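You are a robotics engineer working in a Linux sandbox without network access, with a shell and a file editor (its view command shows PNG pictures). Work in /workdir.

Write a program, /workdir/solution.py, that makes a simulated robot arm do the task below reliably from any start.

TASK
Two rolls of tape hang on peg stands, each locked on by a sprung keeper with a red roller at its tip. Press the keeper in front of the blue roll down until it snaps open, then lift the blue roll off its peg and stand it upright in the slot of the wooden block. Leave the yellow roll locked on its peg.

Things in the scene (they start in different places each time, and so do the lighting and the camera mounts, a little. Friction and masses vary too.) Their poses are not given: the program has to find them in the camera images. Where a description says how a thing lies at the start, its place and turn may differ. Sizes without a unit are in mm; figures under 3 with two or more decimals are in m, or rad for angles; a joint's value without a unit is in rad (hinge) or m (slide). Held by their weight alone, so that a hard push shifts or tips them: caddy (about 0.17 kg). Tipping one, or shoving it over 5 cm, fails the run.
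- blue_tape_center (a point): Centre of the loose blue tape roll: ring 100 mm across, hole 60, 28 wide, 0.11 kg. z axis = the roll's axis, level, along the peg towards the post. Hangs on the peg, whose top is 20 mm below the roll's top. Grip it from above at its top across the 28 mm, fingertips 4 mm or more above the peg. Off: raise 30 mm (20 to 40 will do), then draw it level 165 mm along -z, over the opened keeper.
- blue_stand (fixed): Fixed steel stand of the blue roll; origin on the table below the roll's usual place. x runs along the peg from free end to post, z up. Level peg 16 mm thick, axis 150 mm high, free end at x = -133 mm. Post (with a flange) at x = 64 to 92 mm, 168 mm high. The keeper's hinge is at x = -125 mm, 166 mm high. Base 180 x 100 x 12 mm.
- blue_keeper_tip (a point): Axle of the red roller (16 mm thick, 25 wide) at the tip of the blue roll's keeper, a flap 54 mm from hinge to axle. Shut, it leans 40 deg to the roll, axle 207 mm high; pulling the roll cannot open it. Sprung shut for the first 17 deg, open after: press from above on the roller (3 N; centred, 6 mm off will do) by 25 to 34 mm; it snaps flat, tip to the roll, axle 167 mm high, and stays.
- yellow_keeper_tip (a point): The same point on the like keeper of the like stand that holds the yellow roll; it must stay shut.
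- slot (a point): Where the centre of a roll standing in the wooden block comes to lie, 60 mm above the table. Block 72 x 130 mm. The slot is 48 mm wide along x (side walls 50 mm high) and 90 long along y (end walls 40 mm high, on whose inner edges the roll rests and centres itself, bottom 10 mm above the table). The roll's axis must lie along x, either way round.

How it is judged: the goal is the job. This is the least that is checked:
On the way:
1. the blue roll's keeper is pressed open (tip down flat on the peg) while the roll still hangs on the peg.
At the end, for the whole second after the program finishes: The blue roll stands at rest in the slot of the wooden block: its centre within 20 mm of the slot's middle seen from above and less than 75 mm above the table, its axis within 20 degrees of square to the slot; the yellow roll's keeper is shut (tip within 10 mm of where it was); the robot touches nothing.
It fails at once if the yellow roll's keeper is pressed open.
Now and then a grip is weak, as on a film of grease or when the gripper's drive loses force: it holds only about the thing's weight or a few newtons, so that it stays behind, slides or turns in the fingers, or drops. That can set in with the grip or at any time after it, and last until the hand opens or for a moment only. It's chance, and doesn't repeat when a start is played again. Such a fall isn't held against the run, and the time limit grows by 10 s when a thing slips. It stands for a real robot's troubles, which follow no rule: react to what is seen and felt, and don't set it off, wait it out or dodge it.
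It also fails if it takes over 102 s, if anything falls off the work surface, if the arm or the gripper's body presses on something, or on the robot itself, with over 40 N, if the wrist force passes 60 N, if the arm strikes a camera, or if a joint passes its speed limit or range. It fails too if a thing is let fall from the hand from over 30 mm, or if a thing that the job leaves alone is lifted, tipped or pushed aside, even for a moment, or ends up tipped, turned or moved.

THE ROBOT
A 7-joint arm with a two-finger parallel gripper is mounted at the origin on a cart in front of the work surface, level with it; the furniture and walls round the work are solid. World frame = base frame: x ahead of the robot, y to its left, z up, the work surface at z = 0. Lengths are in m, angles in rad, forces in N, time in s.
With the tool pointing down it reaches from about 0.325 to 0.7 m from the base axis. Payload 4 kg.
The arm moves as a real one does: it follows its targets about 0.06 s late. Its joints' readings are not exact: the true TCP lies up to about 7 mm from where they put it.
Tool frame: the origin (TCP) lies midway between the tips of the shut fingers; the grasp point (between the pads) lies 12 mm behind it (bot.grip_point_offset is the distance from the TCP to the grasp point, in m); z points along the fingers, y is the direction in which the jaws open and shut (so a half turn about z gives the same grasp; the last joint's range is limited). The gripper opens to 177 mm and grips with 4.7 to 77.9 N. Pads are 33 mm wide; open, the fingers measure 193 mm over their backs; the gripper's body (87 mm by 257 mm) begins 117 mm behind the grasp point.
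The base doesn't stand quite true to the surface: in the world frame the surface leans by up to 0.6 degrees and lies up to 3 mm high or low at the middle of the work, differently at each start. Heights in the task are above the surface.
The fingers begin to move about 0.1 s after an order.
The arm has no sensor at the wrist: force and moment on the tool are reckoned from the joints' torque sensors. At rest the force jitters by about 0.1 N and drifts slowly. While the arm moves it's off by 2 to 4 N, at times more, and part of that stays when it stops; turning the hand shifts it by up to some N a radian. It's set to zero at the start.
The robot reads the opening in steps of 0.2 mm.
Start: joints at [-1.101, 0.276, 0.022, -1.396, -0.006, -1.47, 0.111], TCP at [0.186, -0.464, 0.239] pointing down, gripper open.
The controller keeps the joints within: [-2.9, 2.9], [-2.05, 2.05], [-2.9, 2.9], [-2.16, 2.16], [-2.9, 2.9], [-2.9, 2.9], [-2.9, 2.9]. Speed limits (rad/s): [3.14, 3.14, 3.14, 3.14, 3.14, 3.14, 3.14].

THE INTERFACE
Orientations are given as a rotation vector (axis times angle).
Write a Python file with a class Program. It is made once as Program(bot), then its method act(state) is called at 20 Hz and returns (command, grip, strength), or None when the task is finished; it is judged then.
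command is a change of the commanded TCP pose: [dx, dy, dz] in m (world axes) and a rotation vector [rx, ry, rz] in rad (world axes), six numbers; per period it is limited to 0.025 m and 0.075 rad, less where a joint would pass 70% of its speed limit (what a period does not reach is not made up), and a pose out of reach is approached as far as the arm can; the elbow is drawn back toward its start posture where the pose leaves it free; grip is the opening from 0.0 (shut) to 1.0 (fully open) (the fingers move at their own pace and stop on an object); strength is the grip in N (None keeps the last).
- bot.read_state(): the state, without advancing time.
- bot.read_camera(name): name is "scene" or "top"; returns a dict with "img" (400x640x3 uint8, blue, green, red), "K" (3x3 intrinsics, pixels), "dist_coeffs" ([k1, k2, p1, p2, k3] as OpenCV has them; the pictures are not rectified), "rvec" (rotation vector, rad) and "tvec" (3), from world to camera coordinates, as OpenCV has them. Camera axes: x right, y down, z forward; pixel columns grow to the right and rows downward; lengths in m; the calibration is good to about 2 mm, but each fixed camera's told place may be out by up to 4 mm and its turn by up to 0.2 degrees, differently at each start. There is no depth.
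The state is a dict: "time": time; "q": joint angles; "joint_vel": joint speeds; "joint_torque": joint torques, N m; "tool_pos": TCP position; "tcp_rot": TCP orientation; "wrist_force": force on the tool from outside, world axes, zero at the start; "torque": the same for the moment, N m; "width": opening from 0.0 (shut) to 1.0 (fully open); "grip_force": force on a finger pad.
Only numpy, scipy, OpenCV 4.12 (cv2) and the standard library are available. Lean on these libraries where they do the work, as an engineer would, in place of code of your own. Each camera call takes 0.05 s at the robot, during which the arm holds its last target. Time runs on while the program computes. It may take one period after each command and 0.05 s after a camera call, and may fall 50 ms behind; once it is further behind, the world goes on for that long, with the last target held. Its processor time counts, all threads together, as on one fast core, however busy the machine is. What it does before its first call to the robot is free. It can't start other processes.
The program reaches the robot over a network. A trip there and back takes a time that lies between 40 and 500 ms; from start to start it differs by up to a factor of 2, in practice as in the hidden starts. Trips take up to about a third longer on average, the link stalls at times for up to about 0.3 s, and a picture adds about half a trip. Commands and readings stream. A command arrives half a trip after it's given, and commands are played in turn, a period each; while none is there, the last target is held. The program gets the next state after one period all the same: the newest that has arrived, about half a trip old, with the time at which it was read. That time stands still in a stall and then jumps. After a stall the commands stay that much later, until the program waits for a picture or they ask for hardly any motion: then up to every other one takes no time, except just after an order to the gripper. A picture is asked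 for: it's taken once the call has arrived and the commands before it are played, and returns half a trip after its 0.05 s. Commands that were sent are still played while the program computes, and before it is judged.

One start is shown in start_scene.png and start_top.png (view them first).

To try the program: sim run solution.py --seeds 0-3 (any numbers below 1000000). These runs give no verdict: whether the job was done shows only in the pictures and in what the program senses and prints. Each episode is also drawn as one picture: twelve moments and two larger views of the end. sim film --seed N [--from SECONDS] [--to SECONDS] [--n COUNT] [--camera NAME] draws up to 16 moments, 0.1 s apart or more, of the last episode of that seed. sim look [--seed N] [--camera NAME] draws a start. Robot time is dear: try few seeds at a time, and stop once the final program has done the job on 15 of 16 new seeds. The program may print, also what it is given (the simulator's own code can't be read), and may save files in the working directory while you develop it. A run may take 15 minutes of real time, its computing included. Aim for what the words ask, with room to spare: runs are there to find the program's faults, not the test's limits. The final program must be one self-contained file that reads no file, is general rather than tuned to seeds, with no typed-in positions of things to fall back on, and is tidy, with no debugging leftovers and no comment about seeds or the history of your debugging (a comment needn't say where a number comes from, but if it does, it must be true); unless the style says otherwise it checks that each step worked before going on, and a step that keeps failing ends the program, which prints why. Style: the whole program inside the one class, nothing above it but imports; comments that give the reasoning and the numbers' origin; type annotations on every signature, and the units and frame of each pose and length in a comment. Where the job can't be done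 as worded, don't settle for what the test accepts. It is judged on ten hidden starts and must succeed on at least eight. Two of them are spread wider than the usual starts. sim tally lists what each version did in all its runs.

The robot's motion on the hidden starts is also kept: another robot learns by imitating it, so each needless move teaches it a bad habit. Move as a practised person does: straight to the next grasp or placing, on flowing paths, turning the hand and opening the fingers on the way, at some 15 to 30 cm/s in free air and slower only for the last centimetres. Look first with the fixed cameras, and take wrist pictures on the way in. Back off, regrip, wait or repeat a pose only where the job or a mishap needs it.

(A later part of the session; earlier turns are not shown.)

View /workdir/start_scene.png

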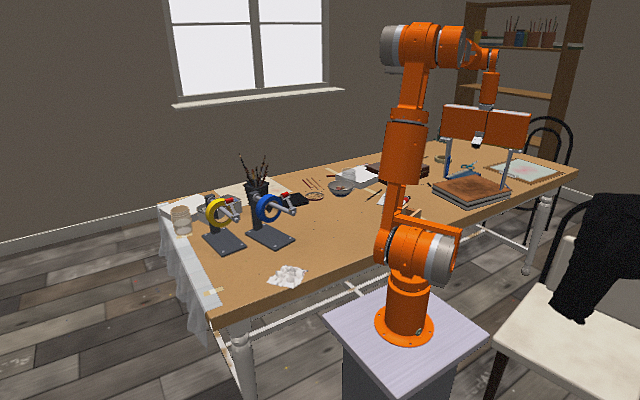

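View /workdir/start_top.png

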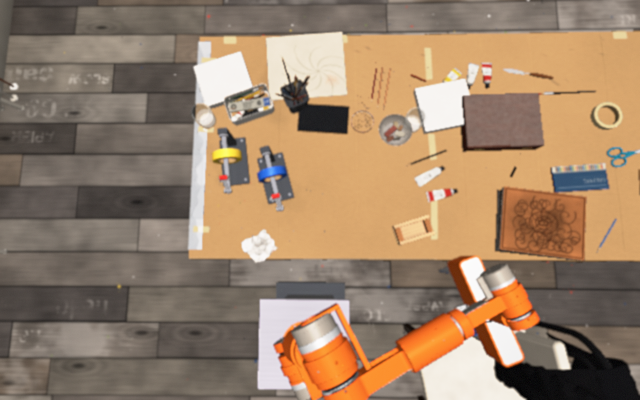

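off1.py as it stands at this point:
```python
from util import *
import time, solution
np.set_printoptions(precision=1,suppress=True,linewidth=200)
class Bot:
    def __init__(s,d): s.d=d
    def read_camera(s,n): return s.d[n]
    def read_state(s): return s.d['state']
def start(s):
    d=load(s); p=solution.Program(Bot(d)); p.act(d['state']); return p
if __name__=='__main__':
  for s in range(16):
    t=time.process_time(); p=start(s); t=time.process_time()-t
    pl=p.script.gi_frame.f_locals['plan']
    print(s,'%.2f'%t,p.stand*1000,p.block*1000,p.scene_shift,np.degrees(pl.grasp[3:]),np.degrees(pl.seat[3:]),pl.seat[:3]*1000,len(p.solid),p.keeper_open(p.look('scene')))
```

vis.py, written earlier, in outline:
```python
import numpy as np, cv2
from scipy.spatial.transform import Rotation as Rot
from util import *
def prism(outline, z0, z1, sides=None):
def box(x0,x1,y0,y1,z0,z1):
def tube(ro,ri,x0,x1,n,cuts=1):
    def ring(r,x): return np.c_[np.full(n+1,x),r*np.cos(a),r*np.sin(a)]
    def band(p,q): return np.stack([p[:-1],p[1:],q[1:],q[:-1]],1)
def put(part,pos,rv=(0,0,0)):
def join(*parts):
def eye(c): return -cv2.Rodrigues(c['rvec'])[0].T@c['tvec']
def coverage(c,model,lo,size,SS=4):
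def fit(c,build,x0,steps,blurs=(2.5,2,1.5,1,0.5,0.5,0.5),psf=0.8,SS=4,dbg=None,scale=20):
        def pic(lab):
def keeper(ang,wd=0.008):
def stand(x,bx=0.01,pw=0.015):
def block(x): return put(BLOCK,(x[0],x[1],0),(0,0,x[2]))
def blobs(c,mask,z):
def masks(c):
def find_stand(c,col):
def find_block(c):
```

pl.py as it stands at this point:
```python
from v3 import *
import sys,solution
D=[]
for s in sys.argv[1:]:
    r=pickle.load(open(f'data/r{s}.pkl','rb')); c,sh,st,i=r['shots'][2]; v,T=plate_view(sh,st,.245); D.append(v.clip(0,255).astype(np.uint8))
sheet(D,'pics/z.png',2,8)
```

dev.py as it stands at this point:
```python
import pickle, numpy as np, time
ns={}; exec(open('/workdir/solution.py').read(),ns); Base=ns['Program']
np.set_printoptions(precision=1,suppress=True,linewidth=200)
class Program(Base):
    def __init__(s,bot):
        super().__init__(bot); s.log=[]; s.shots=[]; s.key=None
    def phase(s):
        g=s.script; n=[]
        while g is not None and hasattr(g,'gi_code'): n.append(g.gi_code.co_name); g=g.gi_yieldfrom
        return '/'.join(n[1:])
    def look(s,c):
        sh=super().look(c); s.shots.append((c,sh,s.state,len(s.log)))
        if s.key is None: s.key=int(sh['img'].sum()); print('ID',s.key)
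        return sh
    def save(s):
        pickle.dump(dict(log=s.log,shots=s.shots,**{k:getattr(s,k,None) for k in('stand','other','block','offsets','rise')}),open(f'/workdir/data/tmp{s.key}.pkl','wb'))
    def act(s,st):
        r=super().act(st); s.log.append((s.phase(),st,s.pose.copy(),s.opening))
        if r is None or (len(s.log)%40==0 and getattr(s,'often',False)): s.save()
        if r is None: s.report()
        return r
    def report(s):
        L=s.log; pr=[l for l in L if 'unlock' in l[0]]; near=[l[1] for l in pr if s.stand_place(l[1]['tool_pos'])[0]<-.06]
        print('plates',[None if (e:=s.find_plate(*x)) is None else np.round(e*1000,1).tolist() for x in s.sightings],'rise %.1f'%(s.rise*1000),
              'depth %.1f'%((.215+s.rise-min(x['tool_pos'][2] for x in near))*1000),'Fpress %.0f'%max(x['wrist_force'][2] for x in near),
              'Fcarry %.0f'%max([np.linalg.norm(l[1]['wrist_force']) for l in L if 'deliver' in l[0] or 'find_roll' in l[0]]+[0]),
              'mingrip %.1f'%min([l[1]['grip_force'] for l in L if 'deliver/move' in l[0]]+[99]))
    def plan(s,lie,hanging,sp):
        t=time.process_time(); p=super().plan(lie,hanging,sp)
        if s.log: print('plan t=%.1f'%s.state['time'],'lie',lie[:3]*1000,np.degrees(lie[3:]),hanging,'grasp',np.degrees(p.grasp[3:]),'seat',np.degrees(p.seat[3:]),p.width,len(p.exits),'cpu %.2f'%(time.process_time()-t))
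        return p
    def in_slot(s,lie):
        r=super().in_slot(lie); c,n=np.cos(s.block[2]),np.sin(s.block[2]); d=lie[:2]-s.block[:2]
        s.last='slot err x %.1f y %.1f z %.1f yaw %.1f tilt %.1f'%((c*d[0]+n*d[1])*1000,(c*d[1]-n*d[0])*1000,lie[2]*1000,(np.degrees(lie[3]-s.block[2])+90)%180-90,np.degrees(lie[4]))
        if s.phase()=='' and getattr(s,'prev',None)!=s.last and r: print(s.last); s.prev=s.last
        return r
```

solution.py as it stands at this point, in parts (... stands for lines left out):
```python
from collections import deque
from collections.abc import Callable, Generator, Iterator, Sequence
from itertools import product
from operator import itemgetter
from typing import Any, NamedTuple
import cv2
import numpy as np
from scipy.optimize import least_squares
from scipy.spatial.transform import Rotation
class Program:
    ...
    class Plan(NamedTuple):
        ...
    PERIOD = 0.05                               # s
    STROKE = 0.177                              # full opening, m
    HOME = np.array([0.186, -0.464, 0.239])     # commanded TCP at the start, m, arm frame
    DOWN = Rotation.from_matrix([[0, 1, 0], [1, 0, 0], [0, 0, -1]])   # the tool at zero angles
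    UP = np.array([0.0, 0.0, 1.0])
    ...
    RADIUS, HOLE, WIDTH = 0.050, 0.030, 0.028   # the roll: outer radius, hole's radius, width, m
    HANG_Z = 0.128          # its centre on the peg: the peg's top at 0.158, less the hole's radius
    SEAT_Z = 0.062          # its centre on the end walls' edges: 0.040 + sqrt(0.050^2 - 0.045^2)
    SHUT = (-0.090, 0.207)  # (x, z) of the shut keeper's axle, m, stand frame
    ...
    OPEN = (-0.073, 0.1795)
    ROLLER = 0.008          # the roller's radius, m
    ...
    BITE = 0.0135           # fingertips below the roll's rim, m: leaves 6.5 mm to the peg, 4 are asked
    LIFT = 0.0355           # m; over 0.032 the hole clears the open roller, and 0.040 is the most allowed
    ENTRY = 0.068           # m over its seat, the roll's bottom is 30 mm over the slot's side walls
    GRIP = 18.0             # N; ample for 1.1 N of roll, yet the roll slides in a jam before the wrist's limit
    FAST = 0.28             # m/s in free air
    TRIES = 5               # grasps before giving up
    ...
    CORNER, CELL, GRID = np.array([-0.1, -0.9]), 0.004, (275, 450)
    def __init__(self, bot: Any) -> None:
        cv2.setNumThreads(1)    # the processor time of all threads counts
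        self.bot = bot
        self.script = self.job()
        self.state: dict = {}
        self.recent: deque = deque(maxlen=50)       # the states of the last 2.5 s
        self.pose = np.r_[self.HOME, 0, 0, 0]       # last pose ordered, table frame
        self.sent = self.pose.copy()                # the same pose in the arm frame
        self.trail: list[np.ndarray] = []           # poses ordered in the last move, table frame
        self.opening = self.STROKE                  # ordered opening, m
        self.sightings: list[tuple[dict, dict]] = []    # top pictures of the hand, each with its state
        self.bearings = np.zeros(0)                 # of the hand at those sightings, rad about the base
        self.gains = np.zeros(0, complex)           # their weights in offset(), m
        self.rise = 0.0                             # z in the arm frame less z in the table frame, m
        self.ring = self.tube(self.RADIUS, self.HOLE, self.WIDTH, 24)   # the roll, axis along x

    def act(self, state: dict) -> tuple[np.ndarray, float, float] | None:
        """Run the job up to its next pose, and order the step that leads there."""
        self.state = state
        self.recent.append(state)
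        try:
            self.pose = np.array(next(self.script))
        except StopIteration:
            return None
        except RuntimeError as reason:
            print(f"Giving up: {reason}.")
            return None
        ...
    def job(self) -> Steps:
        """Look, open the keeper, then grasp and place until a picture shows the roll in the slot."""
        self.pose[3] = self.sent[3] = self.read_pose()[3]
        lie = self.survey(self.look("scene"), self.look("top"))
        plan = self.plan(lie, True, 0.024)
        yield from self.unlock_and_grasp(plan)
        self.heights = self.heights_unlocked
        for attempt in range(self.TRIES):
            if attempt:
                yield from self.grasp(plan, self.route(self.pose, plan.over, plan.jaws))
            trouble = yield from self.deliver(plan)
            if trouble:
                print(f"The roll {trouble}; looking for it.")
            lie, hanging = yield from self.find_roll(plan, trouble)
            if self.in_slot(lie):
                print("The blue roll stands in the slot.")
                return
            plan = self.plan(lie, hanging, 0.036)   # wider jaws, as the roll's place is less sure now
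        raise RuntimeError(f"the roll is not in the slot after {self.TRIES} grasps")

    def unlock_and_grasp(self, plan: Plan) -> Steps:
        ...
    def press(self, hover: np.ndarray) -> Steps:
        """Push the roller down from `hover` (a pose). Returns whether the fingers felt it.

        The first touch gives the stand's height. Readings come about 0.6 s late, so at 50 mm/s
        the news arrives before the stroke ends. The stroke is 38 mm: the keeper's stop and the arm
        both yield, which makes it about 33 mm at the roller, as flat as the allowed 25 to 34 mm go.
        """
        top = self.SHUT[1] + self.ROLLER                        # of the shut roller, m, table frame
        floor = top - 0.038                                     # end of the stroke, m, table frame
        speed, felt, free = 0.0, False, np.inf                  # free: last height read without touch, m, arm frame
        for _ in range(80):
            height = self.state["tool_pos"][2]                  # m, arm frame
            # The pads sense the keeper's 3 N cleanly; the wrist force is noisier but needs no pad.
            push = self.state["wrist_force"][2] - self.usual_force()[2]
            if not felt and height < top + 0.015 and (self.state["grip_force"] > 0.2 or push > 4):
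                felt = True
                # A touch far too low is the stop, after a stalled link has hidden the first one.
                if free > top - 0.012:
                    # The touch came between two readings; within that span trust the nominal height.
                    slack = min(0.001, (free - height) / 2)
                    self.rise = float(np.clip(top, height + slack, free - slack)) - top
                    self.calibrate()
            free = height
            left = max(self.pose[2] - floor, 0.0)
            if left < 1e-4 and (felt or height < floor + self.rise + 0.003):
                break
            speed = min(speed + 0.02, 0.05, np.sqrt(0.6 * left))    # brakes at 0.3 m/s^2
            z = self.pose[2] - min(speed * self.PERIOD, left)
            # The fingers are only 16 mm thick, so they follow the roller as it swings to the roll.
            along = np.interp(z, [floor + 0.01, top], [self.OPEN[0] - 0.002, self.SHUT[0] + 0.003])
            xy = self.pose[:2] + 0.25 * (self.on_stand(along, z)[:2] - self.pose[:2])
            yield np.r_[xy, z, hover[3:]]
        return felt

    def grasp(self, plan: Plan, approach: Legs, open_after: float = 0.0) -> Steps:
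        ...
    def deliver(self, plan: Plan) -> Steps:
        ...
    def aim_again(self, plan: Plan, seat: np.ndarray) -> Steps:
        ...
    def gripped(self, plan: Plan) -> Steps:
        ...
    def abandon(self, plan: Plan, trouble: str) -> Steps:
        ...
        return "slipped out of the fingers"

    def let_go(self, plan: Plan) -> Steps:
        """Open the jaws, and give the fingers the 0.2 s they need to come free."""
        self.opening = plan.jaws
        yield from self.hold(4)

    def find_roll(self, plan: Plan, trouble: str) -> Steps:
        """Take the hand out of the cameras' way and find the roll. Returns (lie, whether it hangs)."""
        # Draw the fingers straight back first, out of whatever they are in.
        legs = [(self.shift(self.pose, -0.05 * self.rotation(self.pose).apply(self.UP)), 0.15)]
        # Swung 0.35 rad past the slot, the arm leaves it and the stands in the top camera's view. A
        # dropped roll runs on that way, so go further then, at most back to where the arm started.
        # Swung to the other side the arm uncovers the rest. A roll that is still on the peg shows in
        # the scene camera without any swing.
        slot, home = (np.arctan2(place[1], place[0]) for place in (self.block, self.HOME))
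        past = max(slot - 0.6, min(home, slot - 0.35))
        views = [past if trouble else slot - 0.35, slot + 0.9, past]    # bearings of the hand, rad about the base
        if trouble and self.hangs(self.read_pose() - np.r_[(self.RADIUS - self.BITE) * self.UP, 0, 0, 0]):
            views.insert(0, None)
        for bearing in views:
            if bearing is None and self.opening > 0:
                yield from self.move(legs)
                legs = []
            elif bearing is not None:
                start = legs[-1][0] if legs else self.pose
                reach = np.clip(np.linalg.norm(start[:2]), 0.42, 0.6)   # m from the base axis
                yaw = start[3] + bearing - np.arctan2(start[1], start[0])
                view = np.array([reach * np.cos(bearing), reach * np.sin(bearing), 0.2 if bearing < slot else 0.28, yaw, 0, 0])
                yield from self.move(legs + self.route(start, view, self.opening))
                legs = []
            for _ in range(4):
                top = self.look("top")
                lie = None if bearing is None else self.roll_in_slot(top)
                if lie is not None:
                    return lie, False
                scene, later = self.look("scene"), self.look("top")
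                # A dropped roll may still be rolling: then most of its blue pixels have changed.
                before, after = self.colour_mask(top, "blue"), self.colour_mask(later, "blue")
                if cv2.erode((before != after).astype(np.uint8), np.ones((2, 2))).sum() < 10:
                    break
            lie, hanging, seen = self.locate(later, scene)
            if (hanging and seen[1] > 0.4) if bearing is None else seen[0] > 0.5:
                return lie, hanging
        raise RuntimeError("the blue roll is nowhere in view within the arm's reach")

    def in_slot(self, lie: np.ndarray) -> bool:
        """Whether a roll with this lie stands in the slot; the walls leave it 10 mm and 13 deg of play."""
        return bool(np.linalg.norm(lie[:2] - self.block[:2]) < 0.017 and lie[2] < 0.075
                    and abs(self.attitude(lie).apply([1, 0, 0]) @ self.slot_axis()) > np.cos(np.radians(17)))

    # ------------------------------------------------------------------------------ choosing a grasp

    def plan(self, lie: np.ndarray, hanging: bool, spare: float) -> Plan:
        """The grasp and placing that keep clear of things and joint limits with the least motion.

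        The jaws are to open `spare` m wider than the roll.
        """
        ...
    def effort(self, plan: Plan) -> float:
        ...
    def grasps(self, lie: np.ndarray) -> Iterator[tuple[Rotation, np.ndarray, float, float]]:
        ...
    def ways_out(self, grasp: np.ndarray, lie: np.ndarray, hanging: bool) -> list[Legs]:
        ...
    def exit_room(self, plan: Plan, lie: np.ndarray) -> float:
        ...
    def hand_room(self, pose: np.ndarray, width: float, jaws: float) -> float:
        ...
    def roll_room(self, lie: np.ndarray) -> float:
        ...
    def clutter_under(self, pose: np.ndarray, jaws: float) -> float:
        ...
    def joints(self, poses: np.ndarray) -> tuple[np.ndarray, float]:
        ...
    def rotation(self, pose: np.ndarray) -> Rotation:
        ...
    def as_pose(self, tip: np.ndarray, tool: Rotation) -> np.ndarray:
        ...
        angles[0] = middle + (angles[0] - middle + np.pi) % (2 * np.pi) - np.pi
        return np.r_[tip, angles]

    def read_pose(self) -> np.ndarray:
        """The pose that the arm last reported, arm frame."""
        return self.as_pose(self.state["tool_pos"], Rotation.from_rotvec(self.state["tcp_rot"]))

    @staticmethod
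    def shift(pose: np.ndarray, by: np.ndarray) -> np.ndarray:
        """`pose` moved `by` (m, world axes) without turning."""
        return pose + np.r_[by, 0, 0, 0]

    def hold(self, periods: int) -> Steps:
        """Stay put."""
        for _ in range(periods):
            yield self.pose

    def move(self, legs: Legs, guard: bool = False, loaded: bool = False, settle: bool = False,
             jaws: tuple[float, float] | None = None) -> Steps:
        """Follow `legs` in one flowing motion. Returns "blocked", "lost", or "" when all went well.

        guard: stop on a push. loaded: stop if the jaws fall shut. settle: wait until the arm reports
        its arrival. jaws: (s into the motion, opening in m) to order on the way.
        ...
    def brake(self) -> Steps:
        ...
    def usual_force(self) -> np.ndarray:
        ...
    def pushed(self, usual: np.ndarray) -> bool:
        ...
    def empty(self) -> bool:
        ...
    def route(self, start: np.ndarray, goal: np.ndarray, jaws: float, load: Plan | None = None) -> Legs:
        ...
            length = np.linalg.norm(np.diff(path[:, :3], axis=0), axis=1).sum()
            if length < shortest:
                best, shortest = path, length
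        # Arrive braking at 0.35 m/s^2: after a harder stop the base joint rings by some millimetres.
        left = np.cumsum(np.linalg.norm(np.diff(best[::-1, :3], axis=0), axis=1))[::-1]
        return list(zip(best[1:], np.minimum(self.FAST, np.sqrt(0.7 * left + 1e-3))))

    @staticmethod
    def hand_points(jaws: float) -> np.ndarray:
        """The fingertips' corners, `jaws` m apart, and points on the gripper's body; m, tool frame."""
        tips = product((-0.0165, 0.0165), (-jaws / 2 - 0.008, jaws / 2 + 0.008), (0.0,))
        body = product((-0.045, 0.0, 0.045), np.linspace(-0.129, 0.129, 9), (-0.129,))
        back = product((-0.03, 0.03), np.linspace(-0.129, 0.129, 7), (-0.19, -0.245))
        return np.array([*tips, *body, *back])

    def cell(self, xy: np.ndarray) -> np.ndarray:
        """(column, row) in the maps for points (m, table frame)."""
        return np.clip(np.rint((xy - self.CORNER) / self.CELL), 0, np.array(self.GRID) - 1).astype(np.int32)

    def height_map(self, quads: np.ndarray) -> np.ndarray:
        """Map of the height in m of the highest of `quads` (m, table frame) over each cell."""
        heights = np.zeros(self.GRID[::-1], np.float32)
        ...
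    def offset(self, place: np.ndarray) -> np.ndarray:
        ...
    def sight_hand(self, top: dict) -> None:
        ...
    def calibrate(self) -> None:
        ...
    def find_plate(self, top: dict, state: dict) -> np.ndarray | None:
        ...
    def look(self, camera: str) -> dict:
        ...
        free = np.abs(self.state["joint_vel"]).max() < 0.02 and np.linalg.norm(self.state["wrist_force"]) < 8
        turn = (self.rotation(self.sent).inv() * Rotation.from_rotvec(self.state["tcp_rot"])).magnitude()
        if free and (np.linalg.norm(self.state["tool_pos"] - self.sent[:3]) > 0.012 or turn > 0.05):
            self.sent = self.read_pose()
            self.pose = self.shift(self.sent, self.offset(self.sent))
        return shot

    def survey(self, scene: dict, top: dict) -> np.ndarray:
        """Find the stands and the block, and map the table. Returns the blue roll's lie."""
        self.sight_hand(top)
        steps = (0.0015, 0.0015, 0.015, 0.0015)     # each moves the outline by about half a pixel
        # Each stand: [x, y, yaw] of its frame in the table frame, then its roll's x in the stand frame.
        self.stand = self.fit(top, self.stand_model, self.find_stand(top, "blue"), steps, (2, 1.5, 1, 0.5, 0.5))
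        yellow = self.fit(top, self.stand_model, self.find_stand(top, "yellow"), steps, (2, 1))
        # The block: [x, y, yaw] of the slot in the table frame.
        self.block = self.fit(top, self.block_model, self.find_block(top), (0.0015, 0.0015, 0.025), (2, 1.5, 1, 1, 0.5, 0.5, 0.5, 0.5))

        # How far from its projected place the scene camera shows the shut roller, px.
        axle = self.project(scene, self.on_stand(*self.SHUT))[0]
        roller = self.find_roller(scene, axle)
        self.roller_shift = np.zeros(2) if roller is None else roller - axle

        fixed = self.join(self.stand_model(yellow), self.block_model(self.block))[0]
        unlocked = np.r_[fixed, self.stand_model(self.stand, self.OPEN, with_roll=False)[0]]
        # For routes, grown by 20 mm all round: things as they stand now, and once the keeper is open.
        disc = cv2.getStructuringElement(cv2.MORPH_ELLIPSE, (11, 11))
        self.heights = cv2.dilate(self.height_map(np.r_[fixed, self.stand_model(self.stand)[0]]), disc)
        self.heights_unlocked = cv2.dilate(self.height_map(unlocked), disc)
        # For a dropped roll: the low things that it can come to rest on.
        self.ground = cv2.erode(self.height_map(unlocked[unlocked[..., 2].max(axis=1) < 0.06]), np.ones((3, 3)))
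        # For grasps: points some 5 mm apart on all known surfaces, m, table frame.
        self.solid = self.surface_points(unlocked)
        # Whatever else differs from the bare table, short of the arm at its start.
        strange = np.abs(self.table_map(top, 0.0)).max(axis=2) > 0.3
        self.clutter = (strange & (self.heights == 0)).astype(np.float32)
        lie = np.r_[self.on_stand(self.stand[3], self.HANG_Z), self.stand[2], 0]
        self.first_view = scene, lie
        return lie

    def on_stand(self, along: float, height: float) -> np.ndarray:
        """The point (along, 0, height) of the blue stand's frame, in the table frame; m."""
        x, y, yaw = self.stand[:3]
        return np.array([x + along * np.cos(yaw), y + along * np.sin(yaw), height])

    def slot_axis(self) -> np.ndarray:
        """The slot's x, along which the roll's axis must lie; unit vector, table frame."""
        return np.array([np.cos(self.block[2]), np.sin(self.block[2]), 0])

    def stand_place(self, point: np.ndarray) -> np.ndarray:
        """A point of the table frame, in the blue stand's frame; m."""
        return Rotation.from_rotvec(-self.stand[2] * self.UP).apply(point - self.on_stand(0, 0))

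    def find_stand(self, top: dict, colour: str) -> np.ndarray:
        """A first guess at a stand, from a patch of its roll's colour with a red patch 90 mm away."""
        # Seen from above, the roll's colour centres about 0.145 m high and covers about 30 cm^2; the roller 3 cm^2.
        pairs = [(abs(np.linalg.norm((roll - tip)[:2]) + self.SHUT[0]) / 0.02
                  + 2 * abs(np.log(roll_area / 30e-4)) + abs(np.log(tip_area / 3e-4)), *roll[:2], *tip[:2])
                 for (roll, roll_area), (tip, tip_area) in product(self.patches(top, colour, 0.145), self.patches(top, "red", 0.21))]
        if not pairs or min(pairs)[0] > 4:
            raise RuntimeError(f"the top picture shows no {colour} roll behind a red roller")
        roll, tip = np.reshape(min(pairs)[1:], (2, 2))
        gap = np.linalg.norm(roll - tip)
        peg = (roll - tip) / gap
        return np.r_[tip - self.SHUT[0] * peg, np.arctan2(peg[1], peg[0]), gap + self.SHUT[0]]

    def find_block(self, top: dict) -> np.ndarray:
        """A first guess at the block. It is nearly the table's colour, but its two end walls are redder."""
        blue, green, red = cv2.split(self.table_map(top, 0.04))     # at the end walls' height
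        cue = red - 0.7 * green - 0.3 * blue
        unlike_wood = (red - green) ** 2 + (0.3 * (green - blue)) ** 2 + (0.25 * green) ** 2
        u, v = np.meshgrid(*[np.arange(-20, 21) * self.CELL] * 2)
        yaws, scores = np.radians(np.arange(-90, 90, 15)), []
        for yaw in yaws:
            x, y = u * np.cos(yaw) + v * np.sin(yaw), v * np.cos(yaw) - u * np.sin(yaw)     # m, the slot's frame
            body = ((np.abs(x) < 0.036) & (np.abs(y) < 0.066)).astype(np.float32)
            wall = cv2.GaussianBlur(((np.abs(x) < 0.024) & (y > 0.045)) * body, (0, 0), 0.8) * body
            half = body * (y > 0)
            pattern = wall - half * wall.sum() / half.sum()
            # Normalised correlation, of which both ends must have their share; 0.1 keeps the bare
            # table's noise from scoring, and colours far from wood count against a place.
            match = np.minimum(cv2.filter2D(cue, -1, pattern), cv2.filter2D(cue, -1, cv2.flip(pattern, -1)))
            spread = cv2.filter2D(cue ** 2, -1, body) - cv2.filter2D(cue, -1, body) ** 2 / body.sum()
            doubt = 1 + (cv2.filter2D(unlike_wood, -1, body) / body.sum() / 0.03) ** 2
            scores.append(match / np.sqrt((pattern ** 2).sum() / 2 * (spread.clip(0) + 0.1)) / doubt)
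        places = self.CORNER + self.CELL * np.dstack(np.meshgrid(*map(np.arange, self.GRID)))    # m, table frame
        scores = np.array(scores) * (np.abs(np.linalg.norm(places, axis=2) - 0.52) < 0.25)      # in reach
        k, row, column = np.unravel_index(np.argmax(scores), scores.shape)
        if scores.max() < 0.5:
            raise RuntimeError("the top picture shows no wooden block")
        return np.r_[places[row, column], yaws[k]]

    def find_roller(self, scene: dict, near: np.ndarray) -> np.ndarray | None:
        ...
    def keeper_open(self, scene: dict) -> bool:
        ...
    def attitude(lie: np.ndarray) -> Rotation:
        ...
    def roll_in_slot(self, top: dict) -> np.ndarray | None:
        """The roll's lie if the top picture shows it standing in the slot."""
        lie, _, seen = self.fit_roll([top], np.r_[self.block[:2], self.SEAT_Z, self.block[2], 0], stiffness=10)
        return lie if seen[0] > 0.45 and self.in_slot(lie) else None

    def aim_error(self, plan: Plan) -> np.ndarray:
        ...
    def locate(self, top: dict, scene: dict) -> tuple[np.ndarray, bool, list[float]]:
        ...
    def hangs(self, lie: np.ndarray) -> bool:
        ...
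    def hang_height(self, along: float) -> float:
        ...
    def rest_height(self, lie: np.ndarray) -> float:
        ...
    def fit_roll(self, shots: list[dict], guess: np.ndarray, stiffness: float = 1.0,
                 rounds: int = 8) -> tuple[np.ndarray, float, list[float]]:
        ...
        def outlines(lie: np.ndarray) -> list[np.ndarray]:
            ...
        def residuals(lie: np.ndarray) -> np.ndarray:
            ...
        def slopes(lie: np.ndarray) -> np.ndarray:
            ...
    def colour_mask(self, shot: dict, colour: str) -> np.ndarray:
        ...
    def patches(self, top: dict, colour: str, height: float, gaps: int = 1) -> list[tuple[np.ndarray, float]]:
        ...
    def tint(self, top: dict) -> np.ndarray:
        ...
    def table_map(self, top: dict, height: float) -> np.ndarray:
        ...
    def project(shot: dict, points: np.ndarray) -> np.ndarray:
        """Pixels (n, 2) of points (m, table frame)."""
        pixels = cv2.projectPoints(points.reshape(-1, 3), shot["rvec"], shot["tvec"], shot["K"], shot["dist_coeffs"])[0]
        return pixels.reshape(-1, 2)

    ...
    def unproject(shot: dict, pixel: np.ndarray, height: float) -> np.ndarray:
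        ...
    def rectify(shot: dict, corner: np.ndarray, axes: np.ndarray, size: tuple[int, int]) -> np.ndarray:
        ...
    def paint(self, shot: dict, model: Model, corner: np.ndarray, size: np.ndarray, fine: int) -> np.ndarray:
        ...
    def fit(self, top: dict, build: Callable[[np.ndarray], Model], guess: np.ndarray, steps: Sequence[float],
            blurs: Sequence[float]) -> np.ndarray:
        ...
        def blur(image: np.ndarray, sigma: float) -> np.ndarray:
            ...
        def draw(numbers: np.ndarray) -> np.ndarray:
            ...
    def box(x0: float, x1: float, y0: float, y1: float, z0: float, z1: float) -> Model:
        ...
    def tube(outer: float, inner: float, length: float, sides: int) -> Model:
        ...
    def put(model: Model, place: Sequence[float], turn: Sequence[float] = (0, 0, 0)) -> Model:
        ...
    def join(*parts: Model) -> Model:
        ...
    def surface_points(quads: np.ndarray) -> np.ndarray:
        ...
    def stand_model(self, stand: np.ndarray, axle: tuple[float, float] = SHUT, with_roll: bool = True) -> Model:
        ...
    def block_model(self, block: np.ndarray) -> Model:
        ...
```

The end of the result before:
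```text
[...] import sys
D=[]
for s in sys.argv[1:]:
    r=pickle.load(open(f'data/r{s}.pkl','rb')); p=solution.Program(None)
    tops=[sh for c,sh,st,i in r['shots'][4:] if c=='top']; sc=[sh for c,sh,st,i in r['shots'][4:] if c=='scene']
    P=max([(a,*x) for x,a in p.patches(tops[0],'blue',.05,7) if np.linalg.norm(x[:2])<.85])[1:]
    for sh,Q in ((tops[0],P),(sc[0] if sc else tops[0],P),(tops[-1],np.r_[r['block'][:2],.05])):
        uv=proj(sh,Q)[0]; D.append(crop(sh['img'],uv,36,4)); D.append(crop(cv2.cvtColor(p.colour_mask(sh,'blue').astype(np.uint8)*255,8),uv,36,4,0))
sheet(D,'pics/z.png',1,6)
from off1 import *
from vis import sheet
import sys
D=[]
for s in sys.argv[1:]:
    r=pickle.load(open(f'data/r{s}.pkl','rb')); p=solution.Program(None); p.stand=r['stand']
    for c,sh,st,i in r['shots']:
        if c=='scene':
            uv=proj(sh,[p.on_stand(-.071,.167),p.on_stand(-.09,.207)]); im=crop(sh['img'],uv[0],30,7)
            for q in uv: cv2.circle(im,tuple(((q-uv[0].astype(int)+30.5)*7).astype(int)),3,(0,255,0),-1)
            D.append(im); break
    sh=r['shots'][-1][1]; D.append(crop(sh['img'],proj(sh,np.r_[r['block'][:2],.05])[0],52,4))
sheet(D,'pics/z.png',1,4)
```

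```bash
cd /workdir && export OMP_NUM_THREADS=1 OPENBLAS_NUM_THREADS=1; cat > z31.py <<'E'
from off1 import *
from vis import sheet
r=pickle.load(open('data/r31.pkl','rb')); p=solution.Program(None); p.block=r['block']; p.stand=r['stand']
D=[]
print(r['block'], [(c,i) for c,sh,st,i in r['shots']])
for c,sh,st,i in [r['shots'][0],r['shots'][1]]+r['shots'][-6:]:
    uv=proj(sh,np.r_[r['block'][:2],.05])[0]; im=crop(sh['img'],uv,32,6)
    if c=='top' and i==0:
        for q in p.block_model(p.block)[0]:
            pts=((proj(sh,np.ascontiguousarray(q))-uv.astype(int)+32.5)*6).astype(np.int32); cv2.polylines(im,[pts],True,(0,255,0),1)
    D.append(im)
sheet(D,'pics/z.png',1,4)
E
python3 z31.py
```

View /workdir/pics/z.png

```text
[ 0.5 -0.2  0.3] [('scene', 0), ('top', 0), ('top', 51), ('scene', 113), ('top', 232), ('top', 308), ('scene', 308), ('top', 308), ('top', 451), ('scene', 451), ('top', 451)]
```

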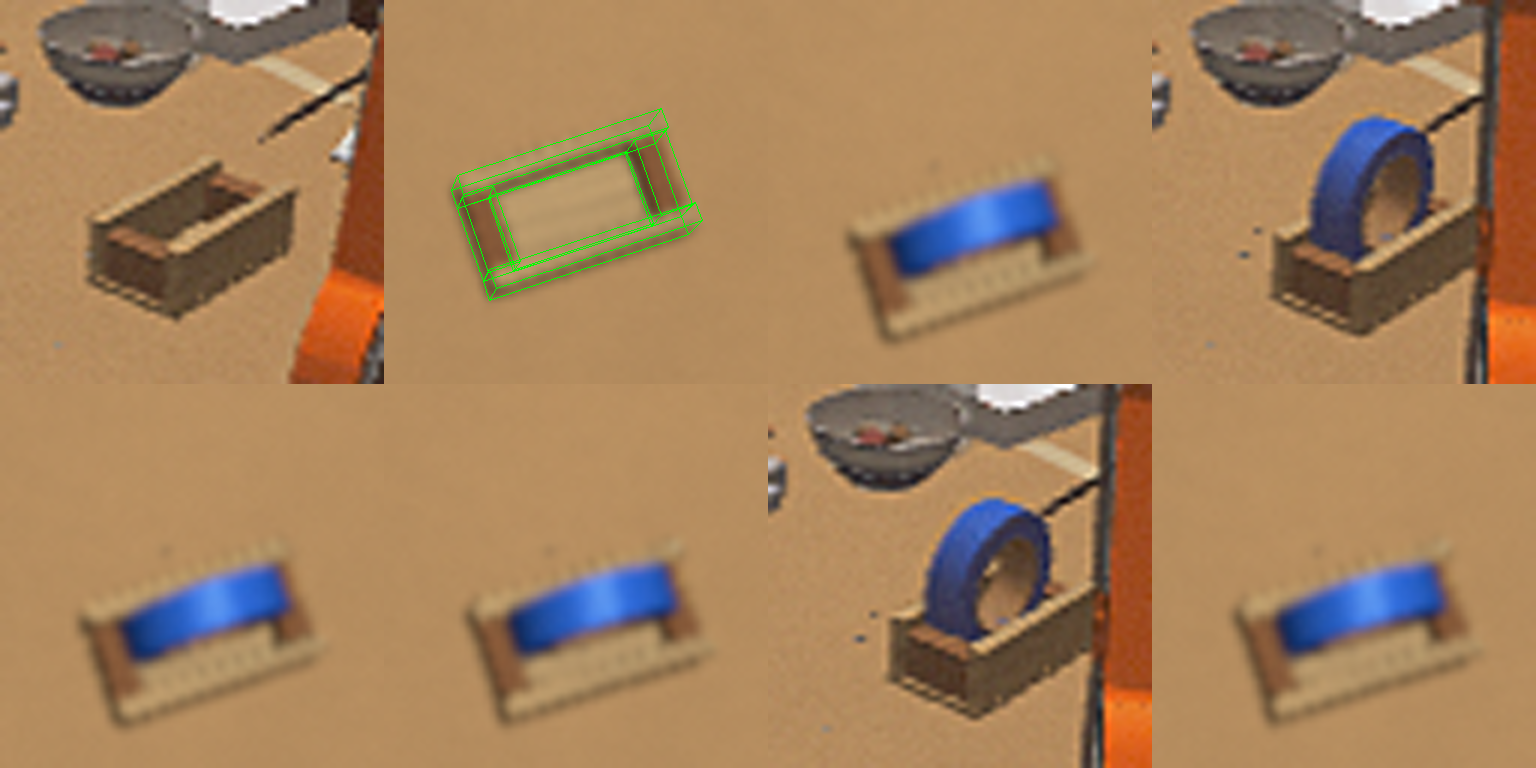

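```bash
cd /workdir && export OMP_NUM_THREADS=1 OPENBLAS_NUM_THREADS=1; cp solution.py sol_v16.py; python3 - <<'E'
s=open('solution.py').read()
def rep(a,b):
    global s
    assert s.count(a)==1,(s.count(a),a)
    s=s.replace(a,b)
old=s[s.index("    def survey(self"):s.index("    def on_stand(self")]
new='''    def survey(self, scene: dict, top: dict) -> np.ndarray:
        """Find the stands and the block, and map the table. Returns the blue roll's lie."""
        self.sight_hand(top)
        steps = (0.0015, 0.0015, 0.015, 0.0015)     # m, m, rad, m; each moves the outline by about half a pixel
        self.stand = self.fit(top, self.stand_model, self.find_stand(top, "blue"), steps, (2, 1.5, 1, 0.5, 0.5))
        self.yellow = self.fit(top, self.stand_model, self.find_stand(top, "yellow"), steps, (2, 1))
        self.block = self.find_block(top)
        if self.block is None:
            raise RuntimeError("the top picture shows no wooden block")
        self.map_things(locked=True)
        # Clutter is whatever else differs from the bare table.
        strange = np.abs(self.table_map(top, 0.0)).max(axis=2) > 0.3
        self.clutter = (strange & (self.heights == 0)).astype(np.float32)

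        axle = self.project(scene, self.on_stand(*self.SHUT))[0]    # px
        roller = self.find_roller(scene, axle)
        if roller is not None:
            self.roller_shift = roller - axle
        lie = np.r_[self.on_stand(self.stand[3], self.HANG_Z), self.stand[2], 0]
        self.first_view = scene, lie
        return lie

    def map_things(self, locked: bool) -> None:
        """Map the stands and the block. locked: routes must still clear the blue roll and its shut keeper."""
        others = self.join(self.stand_model(self.yellow), self.block_model(self.block))[0]
        quads = np.r_[others, self.stand_model(self.stand, self.OPEN, with_roll=False)[0]]
        in_the_way = np.r_[others, self.stand_model(self.stand)[0]] if locked else quads
        disc = cv2.getStructuringElement(cv2.MORPH_ELLIPSE, (11, 11))       # 5 cells, 20 mm, all round
        self.heights = cv2.dilate(self.height_map(in_the_way), disc)
        self.ground = cv2.erode(self.height_map(quads[quads[..., 2].max(axis=1) < 0.06]), np.ones((3, 3)))
        self.solid = self.surface_points(quads)

    def follow_block(self, top: dict) -> None:
        """Find the block again, with the roll painted out: it is light, and a knock may have shifted it."""
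        roll = cv2.dilate(self.colour_mask(top, "bluish").astype(np.uint8), np.ones((3, 3)))
        block = self.find_block(dict(top, img=cv2.inpaint(top["img"], roll, 2, cv2.INPAINT_TELEA)))
        if block is None:
            return
        # The first, clear view is the more exact one, so small differences are ignored.
        moved, turned = np.linalg.norm((block - self.block)[:2]), abs(np.sin(block[2] - self.block[2]))
        if moved < 0.06 and (moved > 0.004 or turned > 0.07):
            print(f"The block has moved by {1000 * moved:.0f} mm.")
            self.block = block
            self.map_things(locked=False)

'''
rep(old,new)
rep('''    def find_block(self, top: dict) -> np.ndarray:
        """A first guess at the block. It is nearly the table's colour, but its two end walls are redder."""''','''    def find_block(self, top: dict) -> np.ndarray | None:
        """The block (as self.block), if it shows. It is nearly the table's colour, but its two end walls are redder."""''')
rep('''        if scores.max() < 0.5:
            raise RuntimeError("the top picture shows no wooden block")
        return np.r_[places[row, column], yaws[k]]
''','''        if scores.max() < 0.5:
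            return None
        guess = np.r_[places[row, column], yaws[k]]
        return self.fit(top, self.block_model, guess, (0.0015, 0.0015, 0.025), (2, 1.5, 1, 1, 0.5, 0.5, 0.5, 0.5))
''')
rep("        self.heights = self.heights_unlocked\n","        self.map_things(locked=False)\n")
rep('''            lie, hanging, seen = self.locate(later, scene)
''','''            if bearing is not None:
                self.follow_block(later)
            lie, hanging, seen = self.locate(later, scene)
''')
rep('''# the roll, axis along x
''','''# the roll, axis along x

        # What survey() finds. Places in m and yaws in rad, table frame.
        self.stand = np.zeros(4)                    # blue stand: [x, y, yaw], then its roll's x in the stand frame
        self.yellow = np.zeros(4)                   # the same for the yellow stand
        self.block = np.zeros(3)                    # the slot: [x, y, yaw]
        self.heights = np.zeros(0)                  # map for routes: how high things are, grown by 20 mm all round
        self.ground = np.zeros(0)                   # map for a dropped roll: the low things that it can rest on
        self.clutter = np.zeros(0)                  # map: 1 where there is something unknown
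        self.solid = np.zeros((0, 3))               # for grasps: points on all known surfaces
        self.roller_shift = np.zeros(2)             # of the shut roller in the scene picture from its projection, px
        self.first_view = {}, np.zeros(5)           # the first scene picture and the roll's lie in it
''')
rep("def find_roll(self, plan: Plan, trouble: str)","def find_roll(self, trouble: str)")
rep("self.find_roll(plan, trouble)","self.find_roll(trouble)")
rep('''        pixels = cv2.projectPoints(points.reshape(-1, 3), shot["rvec"], shot["tvec"], shot["K"], shot["dist_coeffs"])[0]
        return pixels.reshape(-1, 2)''','''        points = np.ascontiguousarray(points.reshape(-1, 3))
        return cv2.projectPoints(points, shot["rvec"], shot["tvec"], shot["K"], shot["dist_coeffs"])[0].reshape(-1, 2)''')
open('solution.py','w').write(s)
E
cat > fb_off.py <<'E'
from off1 import *
import time,glob
for s in [2,10,16,17,20,21,22,23,24,25,26,27,28,29,30,31,32,33,34,35]:
    try: r=pickle.load(open(f'data/r{s}.pkl','rb'))
    except Exception as e: continue
    p=solution.Program(None); p.block=r['block'].copy(); p.stand=p.yellow=r['stand']
    t=time.process_time(); p.map_things(False); tm=time.process_time()-t
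    out=[]
    for c,sh,st,i in r['shots'][4:]:
        if c!='top': continue
        t=time.process_time()
        roll = cv2.dilate(p.colour_mask(sh, "bluish").astype(np.uint8), np.ones((3, 3)))
        b=p.find_block(dict(sh, img=cv2.inpaint(sh["img"], roll, 2, cv2.INPAINT_TELEA)))
        dt=time.process_time()-t
        if b is None: out.append(f'{i}:None'); continue
        d=b-r['block']; c_,s_=np.cos(r['block'][2]),np.sin(r['block'][2])
        out.append('%d:(%.1f %.1f %.1f°)'%(i,1000*(c_*d[0]+s_*d[1]),1000*(c_*d[1]-s_*d[0]),(np.degrees(d[2])+90)%180-90))
    print(s,'map %.3f find %.2f'%(tm,dt),*out)
E
python3 fb_off.py
```

```text
2 map 0.024 find 0.62 272:(0.4 0.6 -0.1°)
10 map 0.023 find 0.53 279:None
16 map 0.017 find 0.58 129:(0.0 0.0 0.0°) 129:(-0.1 0.0 0.1°) 294:(-0.2 0.7 -0.0°)
17 map 0.017 find 0.54 281:(-0.5 0.3 -0.2°)
20 map 0.022 find 0.53 229:(-0.0 -12.9 0.1°) 229:(-26.4 -13.7 2.2°) 283:(-26.5 -13.7 2.1°) 283:(-0.2 -12.8 -0.1°) 337:(3.3 -12.7 0.9°) 337:(-26.4 -13.7 2.2°)
21 map 0.019 find 0.55 213:(0.0 -0.0 -0.0°) 213:(-0.0 0.0 -0.0°) 407:None 492:(0.4 1.6 -0.5°)
22 map 0.017 find 0.64 207:(0.0 -0.1 0.0°) 207:(-0.0 -0.0 0.0°) 405:(-0.9 -1.5 -0.3°)
23 map 0.022 find 0.57 228:(-0.1 0.1 0.0°) 228:(-0.0 -0.0 0.0°) 386:(-0.3 -0.3 0.2°)
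24 map 0.019 find 0.57 221:(-1.8 -0.9 2.2°)
25 map 0.017 find 0.50 232:(0.0 0.7 0.2°) 232:(0.0 0.7 0.2°) 393:None
26 map 0.017 find 0.57 240:(0.1 -0.0 0.0°) 240:(0.0 -0.0 -0.0°) 402:(-0.4 0.5 -0.5°)
27 map 0.021 find 0.60 209:(3.3 -0.1 -1.3°) 209:(3.2 -0.1 -1.3°) 267:(3.3 -0.1 -1.3°) 267:(3.3 -0.1 -1.3°) 325:(3.2 -0.2 -1.3°) 325:(3.2 -0.1 -1.3°)
28 map 0.017 find 0.62 231:(0.0 -0.0 -0.0°) 231:(0.0 -0.0 -0.0°) 231:(0.0 -0.0 -0.0°) 231:(0.0 0.0 -0.0°) 376:(0.5 0.3 -0.1°)
29 map 0.019 find 0.59 245:(0.0 -0.0 -0.0°) 245:(0.2 -0.0 0.0°) 407:(0.0 -0.1 -0.1°)
30 map 0.019 find 0.59 232:None 305:(0.3 3.6 -0.4°)
31 map 0.021 find 0.64 232:None 308:(-28.1 2.2 -0.8°) 308:(-28.1 2.2 -0.8°) 451:(-27.5 -0.2 -1.4°) 451:(-27.5 -0.2 -1.4°)
32 map 0.020 find 0.59 208:(0.0 0.0 -0.0°) 208:(0.0 -0.0 -0.0°) 463:None 544:(-0.2 0.6 0.1°)
33 map 0.018 find 0.56 213:(-0.0 -0.0 0.0°) 213:(0.0 0.0 0.0°) 405:(0.1 0.5 0.3°)
34 map 0.017 find 0.62 152:(-0.0 -0.0 -0.0°) 152:(-0.0 0.0 -0.0°) 226:(-0.0 -0.0 -0.0°) 226:(-0.0 -0.0 -0.0°) 416:(0.5 -0.8 -0.5°)
35 map 0.022 find 0.58 194:(-0.1 -0.0 -0.0°) 194:(-0.0 0.1 -0.0°) 374:None 461:(0.1 0.9 0.2°)
```

```bash
cd /workdir && export OMP_NUM_THREADS=1 OPENBLAS_NUM_THREADS=1; cat > z31.py <<'E'
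from off1 import *
from vis import sheet
D=[]
for s,ks in ((20,(1,4,6,7)),(31,(1,-1)),(10,(-1,)),(25,(-1,)),(21,(-4,-1)),(32,(-4,)),(35,(-4,))):
  r=pickle.load(open(f'data/r{s}.pkl','rb')); p=solution.Program(None); p.block=r['block']; p.stand=r['stand']
  for k in ks:
    c,sh,st,i=r['shots'][k]
    if c!='top': c,sh,st,i=r['shots'][k+1]
    roll = cv2.dilate(p.colour_mask(sh, "bluish").astype(np.uint8), np.ones((3, 3)))
    bare=dict(sh, img=cv2.inpaint(sh["img"], roll, 2, cv2.INPAINT_TELEA))
    b=p.find_block(bare)
    uv=proj(sh,np.r_[r['block'][:2],.05])[0]; D.append(crop(sh['img'],uv,32,4)); im=crop(bare['img'],uv,32,4)
    if b is not None:
        for q in p.block_model(b)[0][::5]:
            pts=((proj(sh,np.ascontiguousarray(q))-uv.astype(int)+32.5)*4).astype(np.int32); cv2.polylines(im,[pts],True,(0,255,0),1)
    D.append(im)
sheet(D,'pics/z.png',1,6)
E
python3 z31.py
```

View /workdir/pics/z.png

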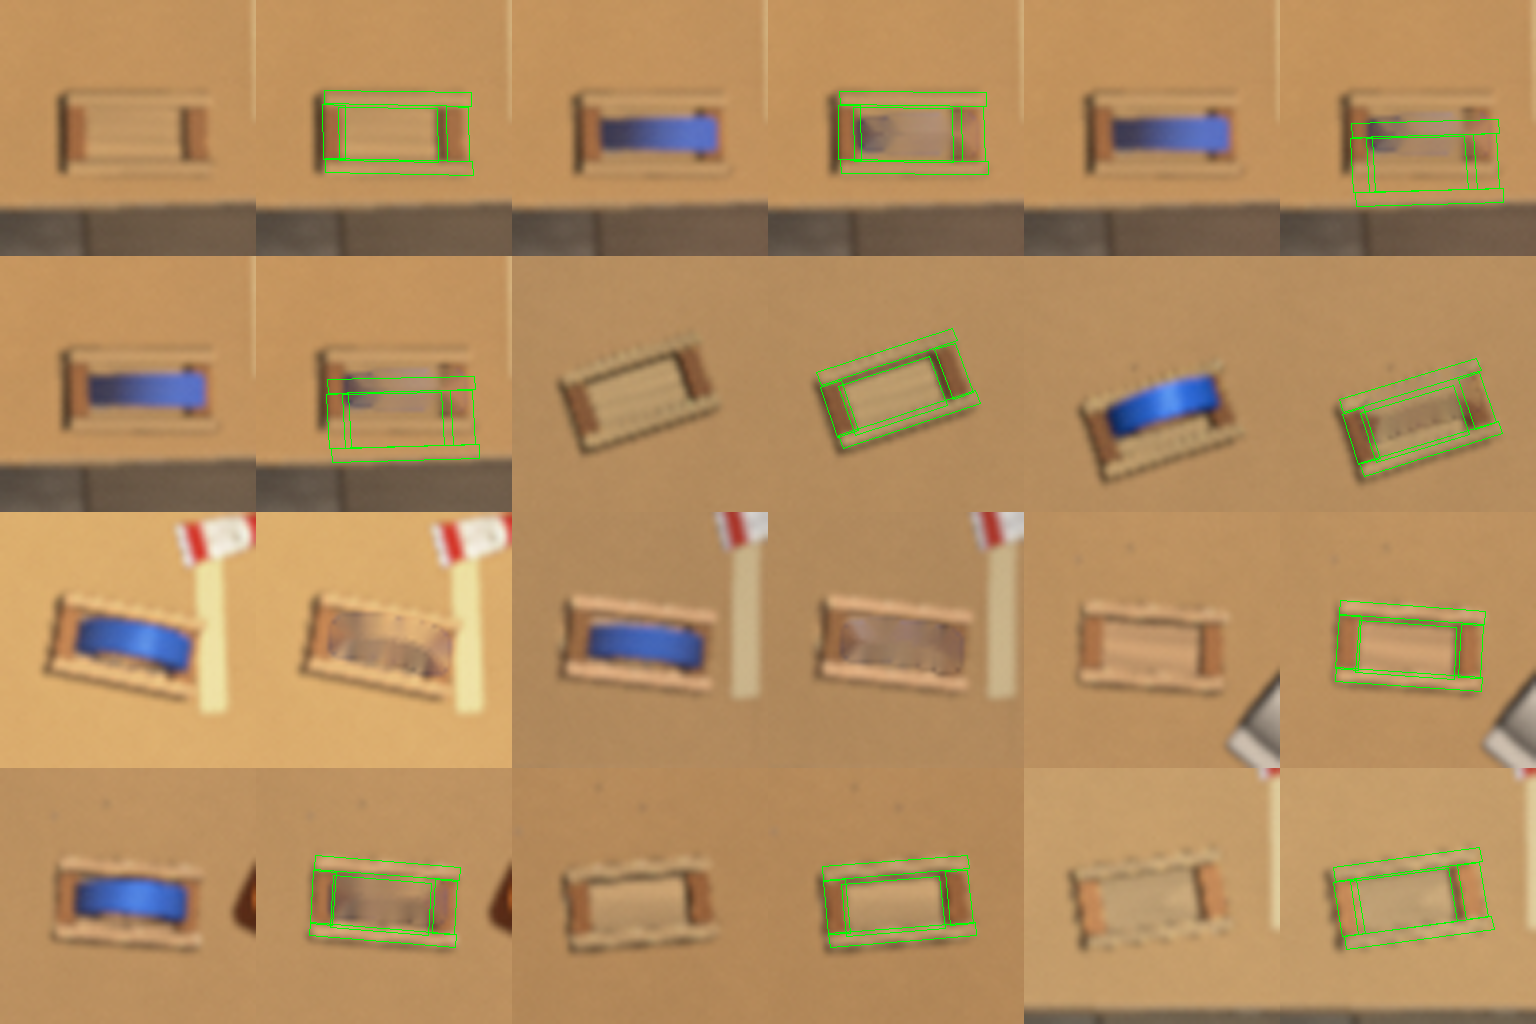

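```bash
cd /workdir && export OMP_NUM_THREADS=1 OPENBLAS_NUM_THREADS=1; python3 - <<'E'
s=open('solution.py').read()
def rep(a,b):
    global s
    assert s.count(a)==1,(s.count(a),a)
    s=s.replace(a,b)
old=s[s.index("    def follow_block(self"):s.index("    def on_stand(self")]
new='''    def follow_block(self, top: dict, lie: np.ndarray) -> None:
        """Find the block again, as it is light and the roll, now with this lie, may have knocked it."""
        roll = cv2.dilate(self.colour_mask(top, "bluish").astype(np.uint8), np.ones((3, 3)))
        block = self.find_block(dict(top, img=cv2.inpaint(top["img"], roll, 2, cv2.INPAINT_TELEA)))
        if block is None:
            return
        # A block that the roll covers is easily misread: believe it only if the roll stands in its slot.
        pixels = np.rint(self.project(top, self.surface_points(self.block_model(block)[0]))).astype(int)
        covered = roll.take(pixels @ [1, roll.shape[1]], mode="clip").mean() > 0.1
        moved = np.linalg.norm((block - self.block)[:2])    # m; further than 0.06 it would be something else
        if moved < 0.06 and (not covered or self.in_slot(lie, block)):
            self.block = block
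            self.map_things(locked=False)

'''
rep(old,new)
rep('''            if bearing is not None:
                self.follow_block(later)
            lie, hanging, seen = self.locate(later, scene)
            if (hanging and seen[1] > 0.4) if bearing is None else seen[0] > 0.5:
                return lie, hanging
''','''            lie, hanging, seen = self.locate(later, scene)
            if bearing is None and hanging and seen[1] > 0.4:
                return lie, True
            if bearing is not None and seen[0] > 0.5:
                self.follow_block(later, lie)
                return lie, hanging
''')
old=s[s.index("    def in_slot(self"):s.index("    # ------------------------------------------------------------------------------ choosing")]
rep(old,'''    @staticmethod
    def in_slot(lie: np.ndarray, block: np.ndarray) -> bool:
        """Whether a roll with this lie stands in the slot of `block` (as self.block).

        The limits are the task's. The walls allow only 12 mm and 13 deg, so the rest is room for the camera's error.
        """
        square = abs(np.cos(lie[4]) * np.cos(lie[3] - block[2])) > np.cos(np.radians(20))
        return bool(square and np.linalg.norm(lie[:2] - block[:2]) < 0.02 and lie[2] < 0.075)

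''')
rep("            if self.in_slot(lie):","            if self.in_slot(lie, self.block):")
rep("and self.in_slot(lie) else","and self.in_slot(lie, self.block) else")
rep("floor = top - 0.038 ","floor = top - 0.037 ")
rep("The stroke is 38 mm:","The stroke is 37 mm:")
open('solution.py','w').write(s)
d=open('dev.py').read()
d=d.replace("def in_slot(s,lie):\n        r=super().in_slot(lie);","def in_slot(s,lie,b):\n        r=Base.in_slot(lie,b);")
open('dev.py','w').write(d)
E
grep -n "press\|0.037" solution.py | head -20; cat drop.py; cat off1.py
```

```text
152:            felt = yield from self.press(hover)
163:        raise RuntimeError("the keeper stays shut after three presses")
165:    def press(self, hover: np.ndarray) -> Steps:
173:        floor = top - 0.037                                     # end of the stroke, m, table frame
239:        pressed = [met] + [state for state in self.recent
242:        slid = met["tool_pos"][2] - min(state["tool_pos"][2] for state in pressed)      # m
249:        push = np.mean([state["wrist_force"] - usual for state in pressed], axis=0) @ across
exec(open('/workdir/dev.py').read()); Dev=Program
class Program(Dev):
    often=True; n=0; left=0; done=0; TICKS=range(23,29)
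    def act(s,st):
        r=super().act(st)
        if r is None: return r
        if s.phase()=='deliver/move' and not s.done:
            s.n+=1
            if s.n==s.TICKS[s.key%len(s.TICKS)]: s.done=1; s.left=3; print('inject at tick',s.n,s.pose[:3]*1000,'stand',s.stand_place(s.pose[:3])*1000,'block',s.block[:2]*1000)
        if s.left: s.left-=1; return r[0],0.045/.177,r[2]
        return r
    def locate(s,a,b):
        t=time.process_time(); r=super().locate(a,b); print('locate',r[0][:3]*1000,np.degrees(r[0][3:]),r[1],np.array(r[2])*100,'cpu %.2f'%(time.process_time()-t)); return r
from util import *
import time, solution
np.set_printoptions(precision=1,suppress=True,linewidth=200)
class Bot:
    def __init__(s,d): s.d=d
    def read_camera(s,n): return s.d[n]
    def read_state(s): return s.d['state']
def start(s):
    d=load(s); p=solution.Program(Bot(d)); p.act(d['state']); return p
if __name__=='__main__':
  for s in range(16):
    t=time.process_time(); p=start(s); t=time.process_time()-t
    pl=p.script.gi_frame.f_locals['plan']
    print(s,'%.2f'%t,p.stand*1000,p.block*1000,p.scene_shift,np.degrees(pl.grasp[3:]),np.degrees(pl.seat[3:]),pl.seat[:3]*1000,len(p.solid),p.keeper_open(p.look('scene')))
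```

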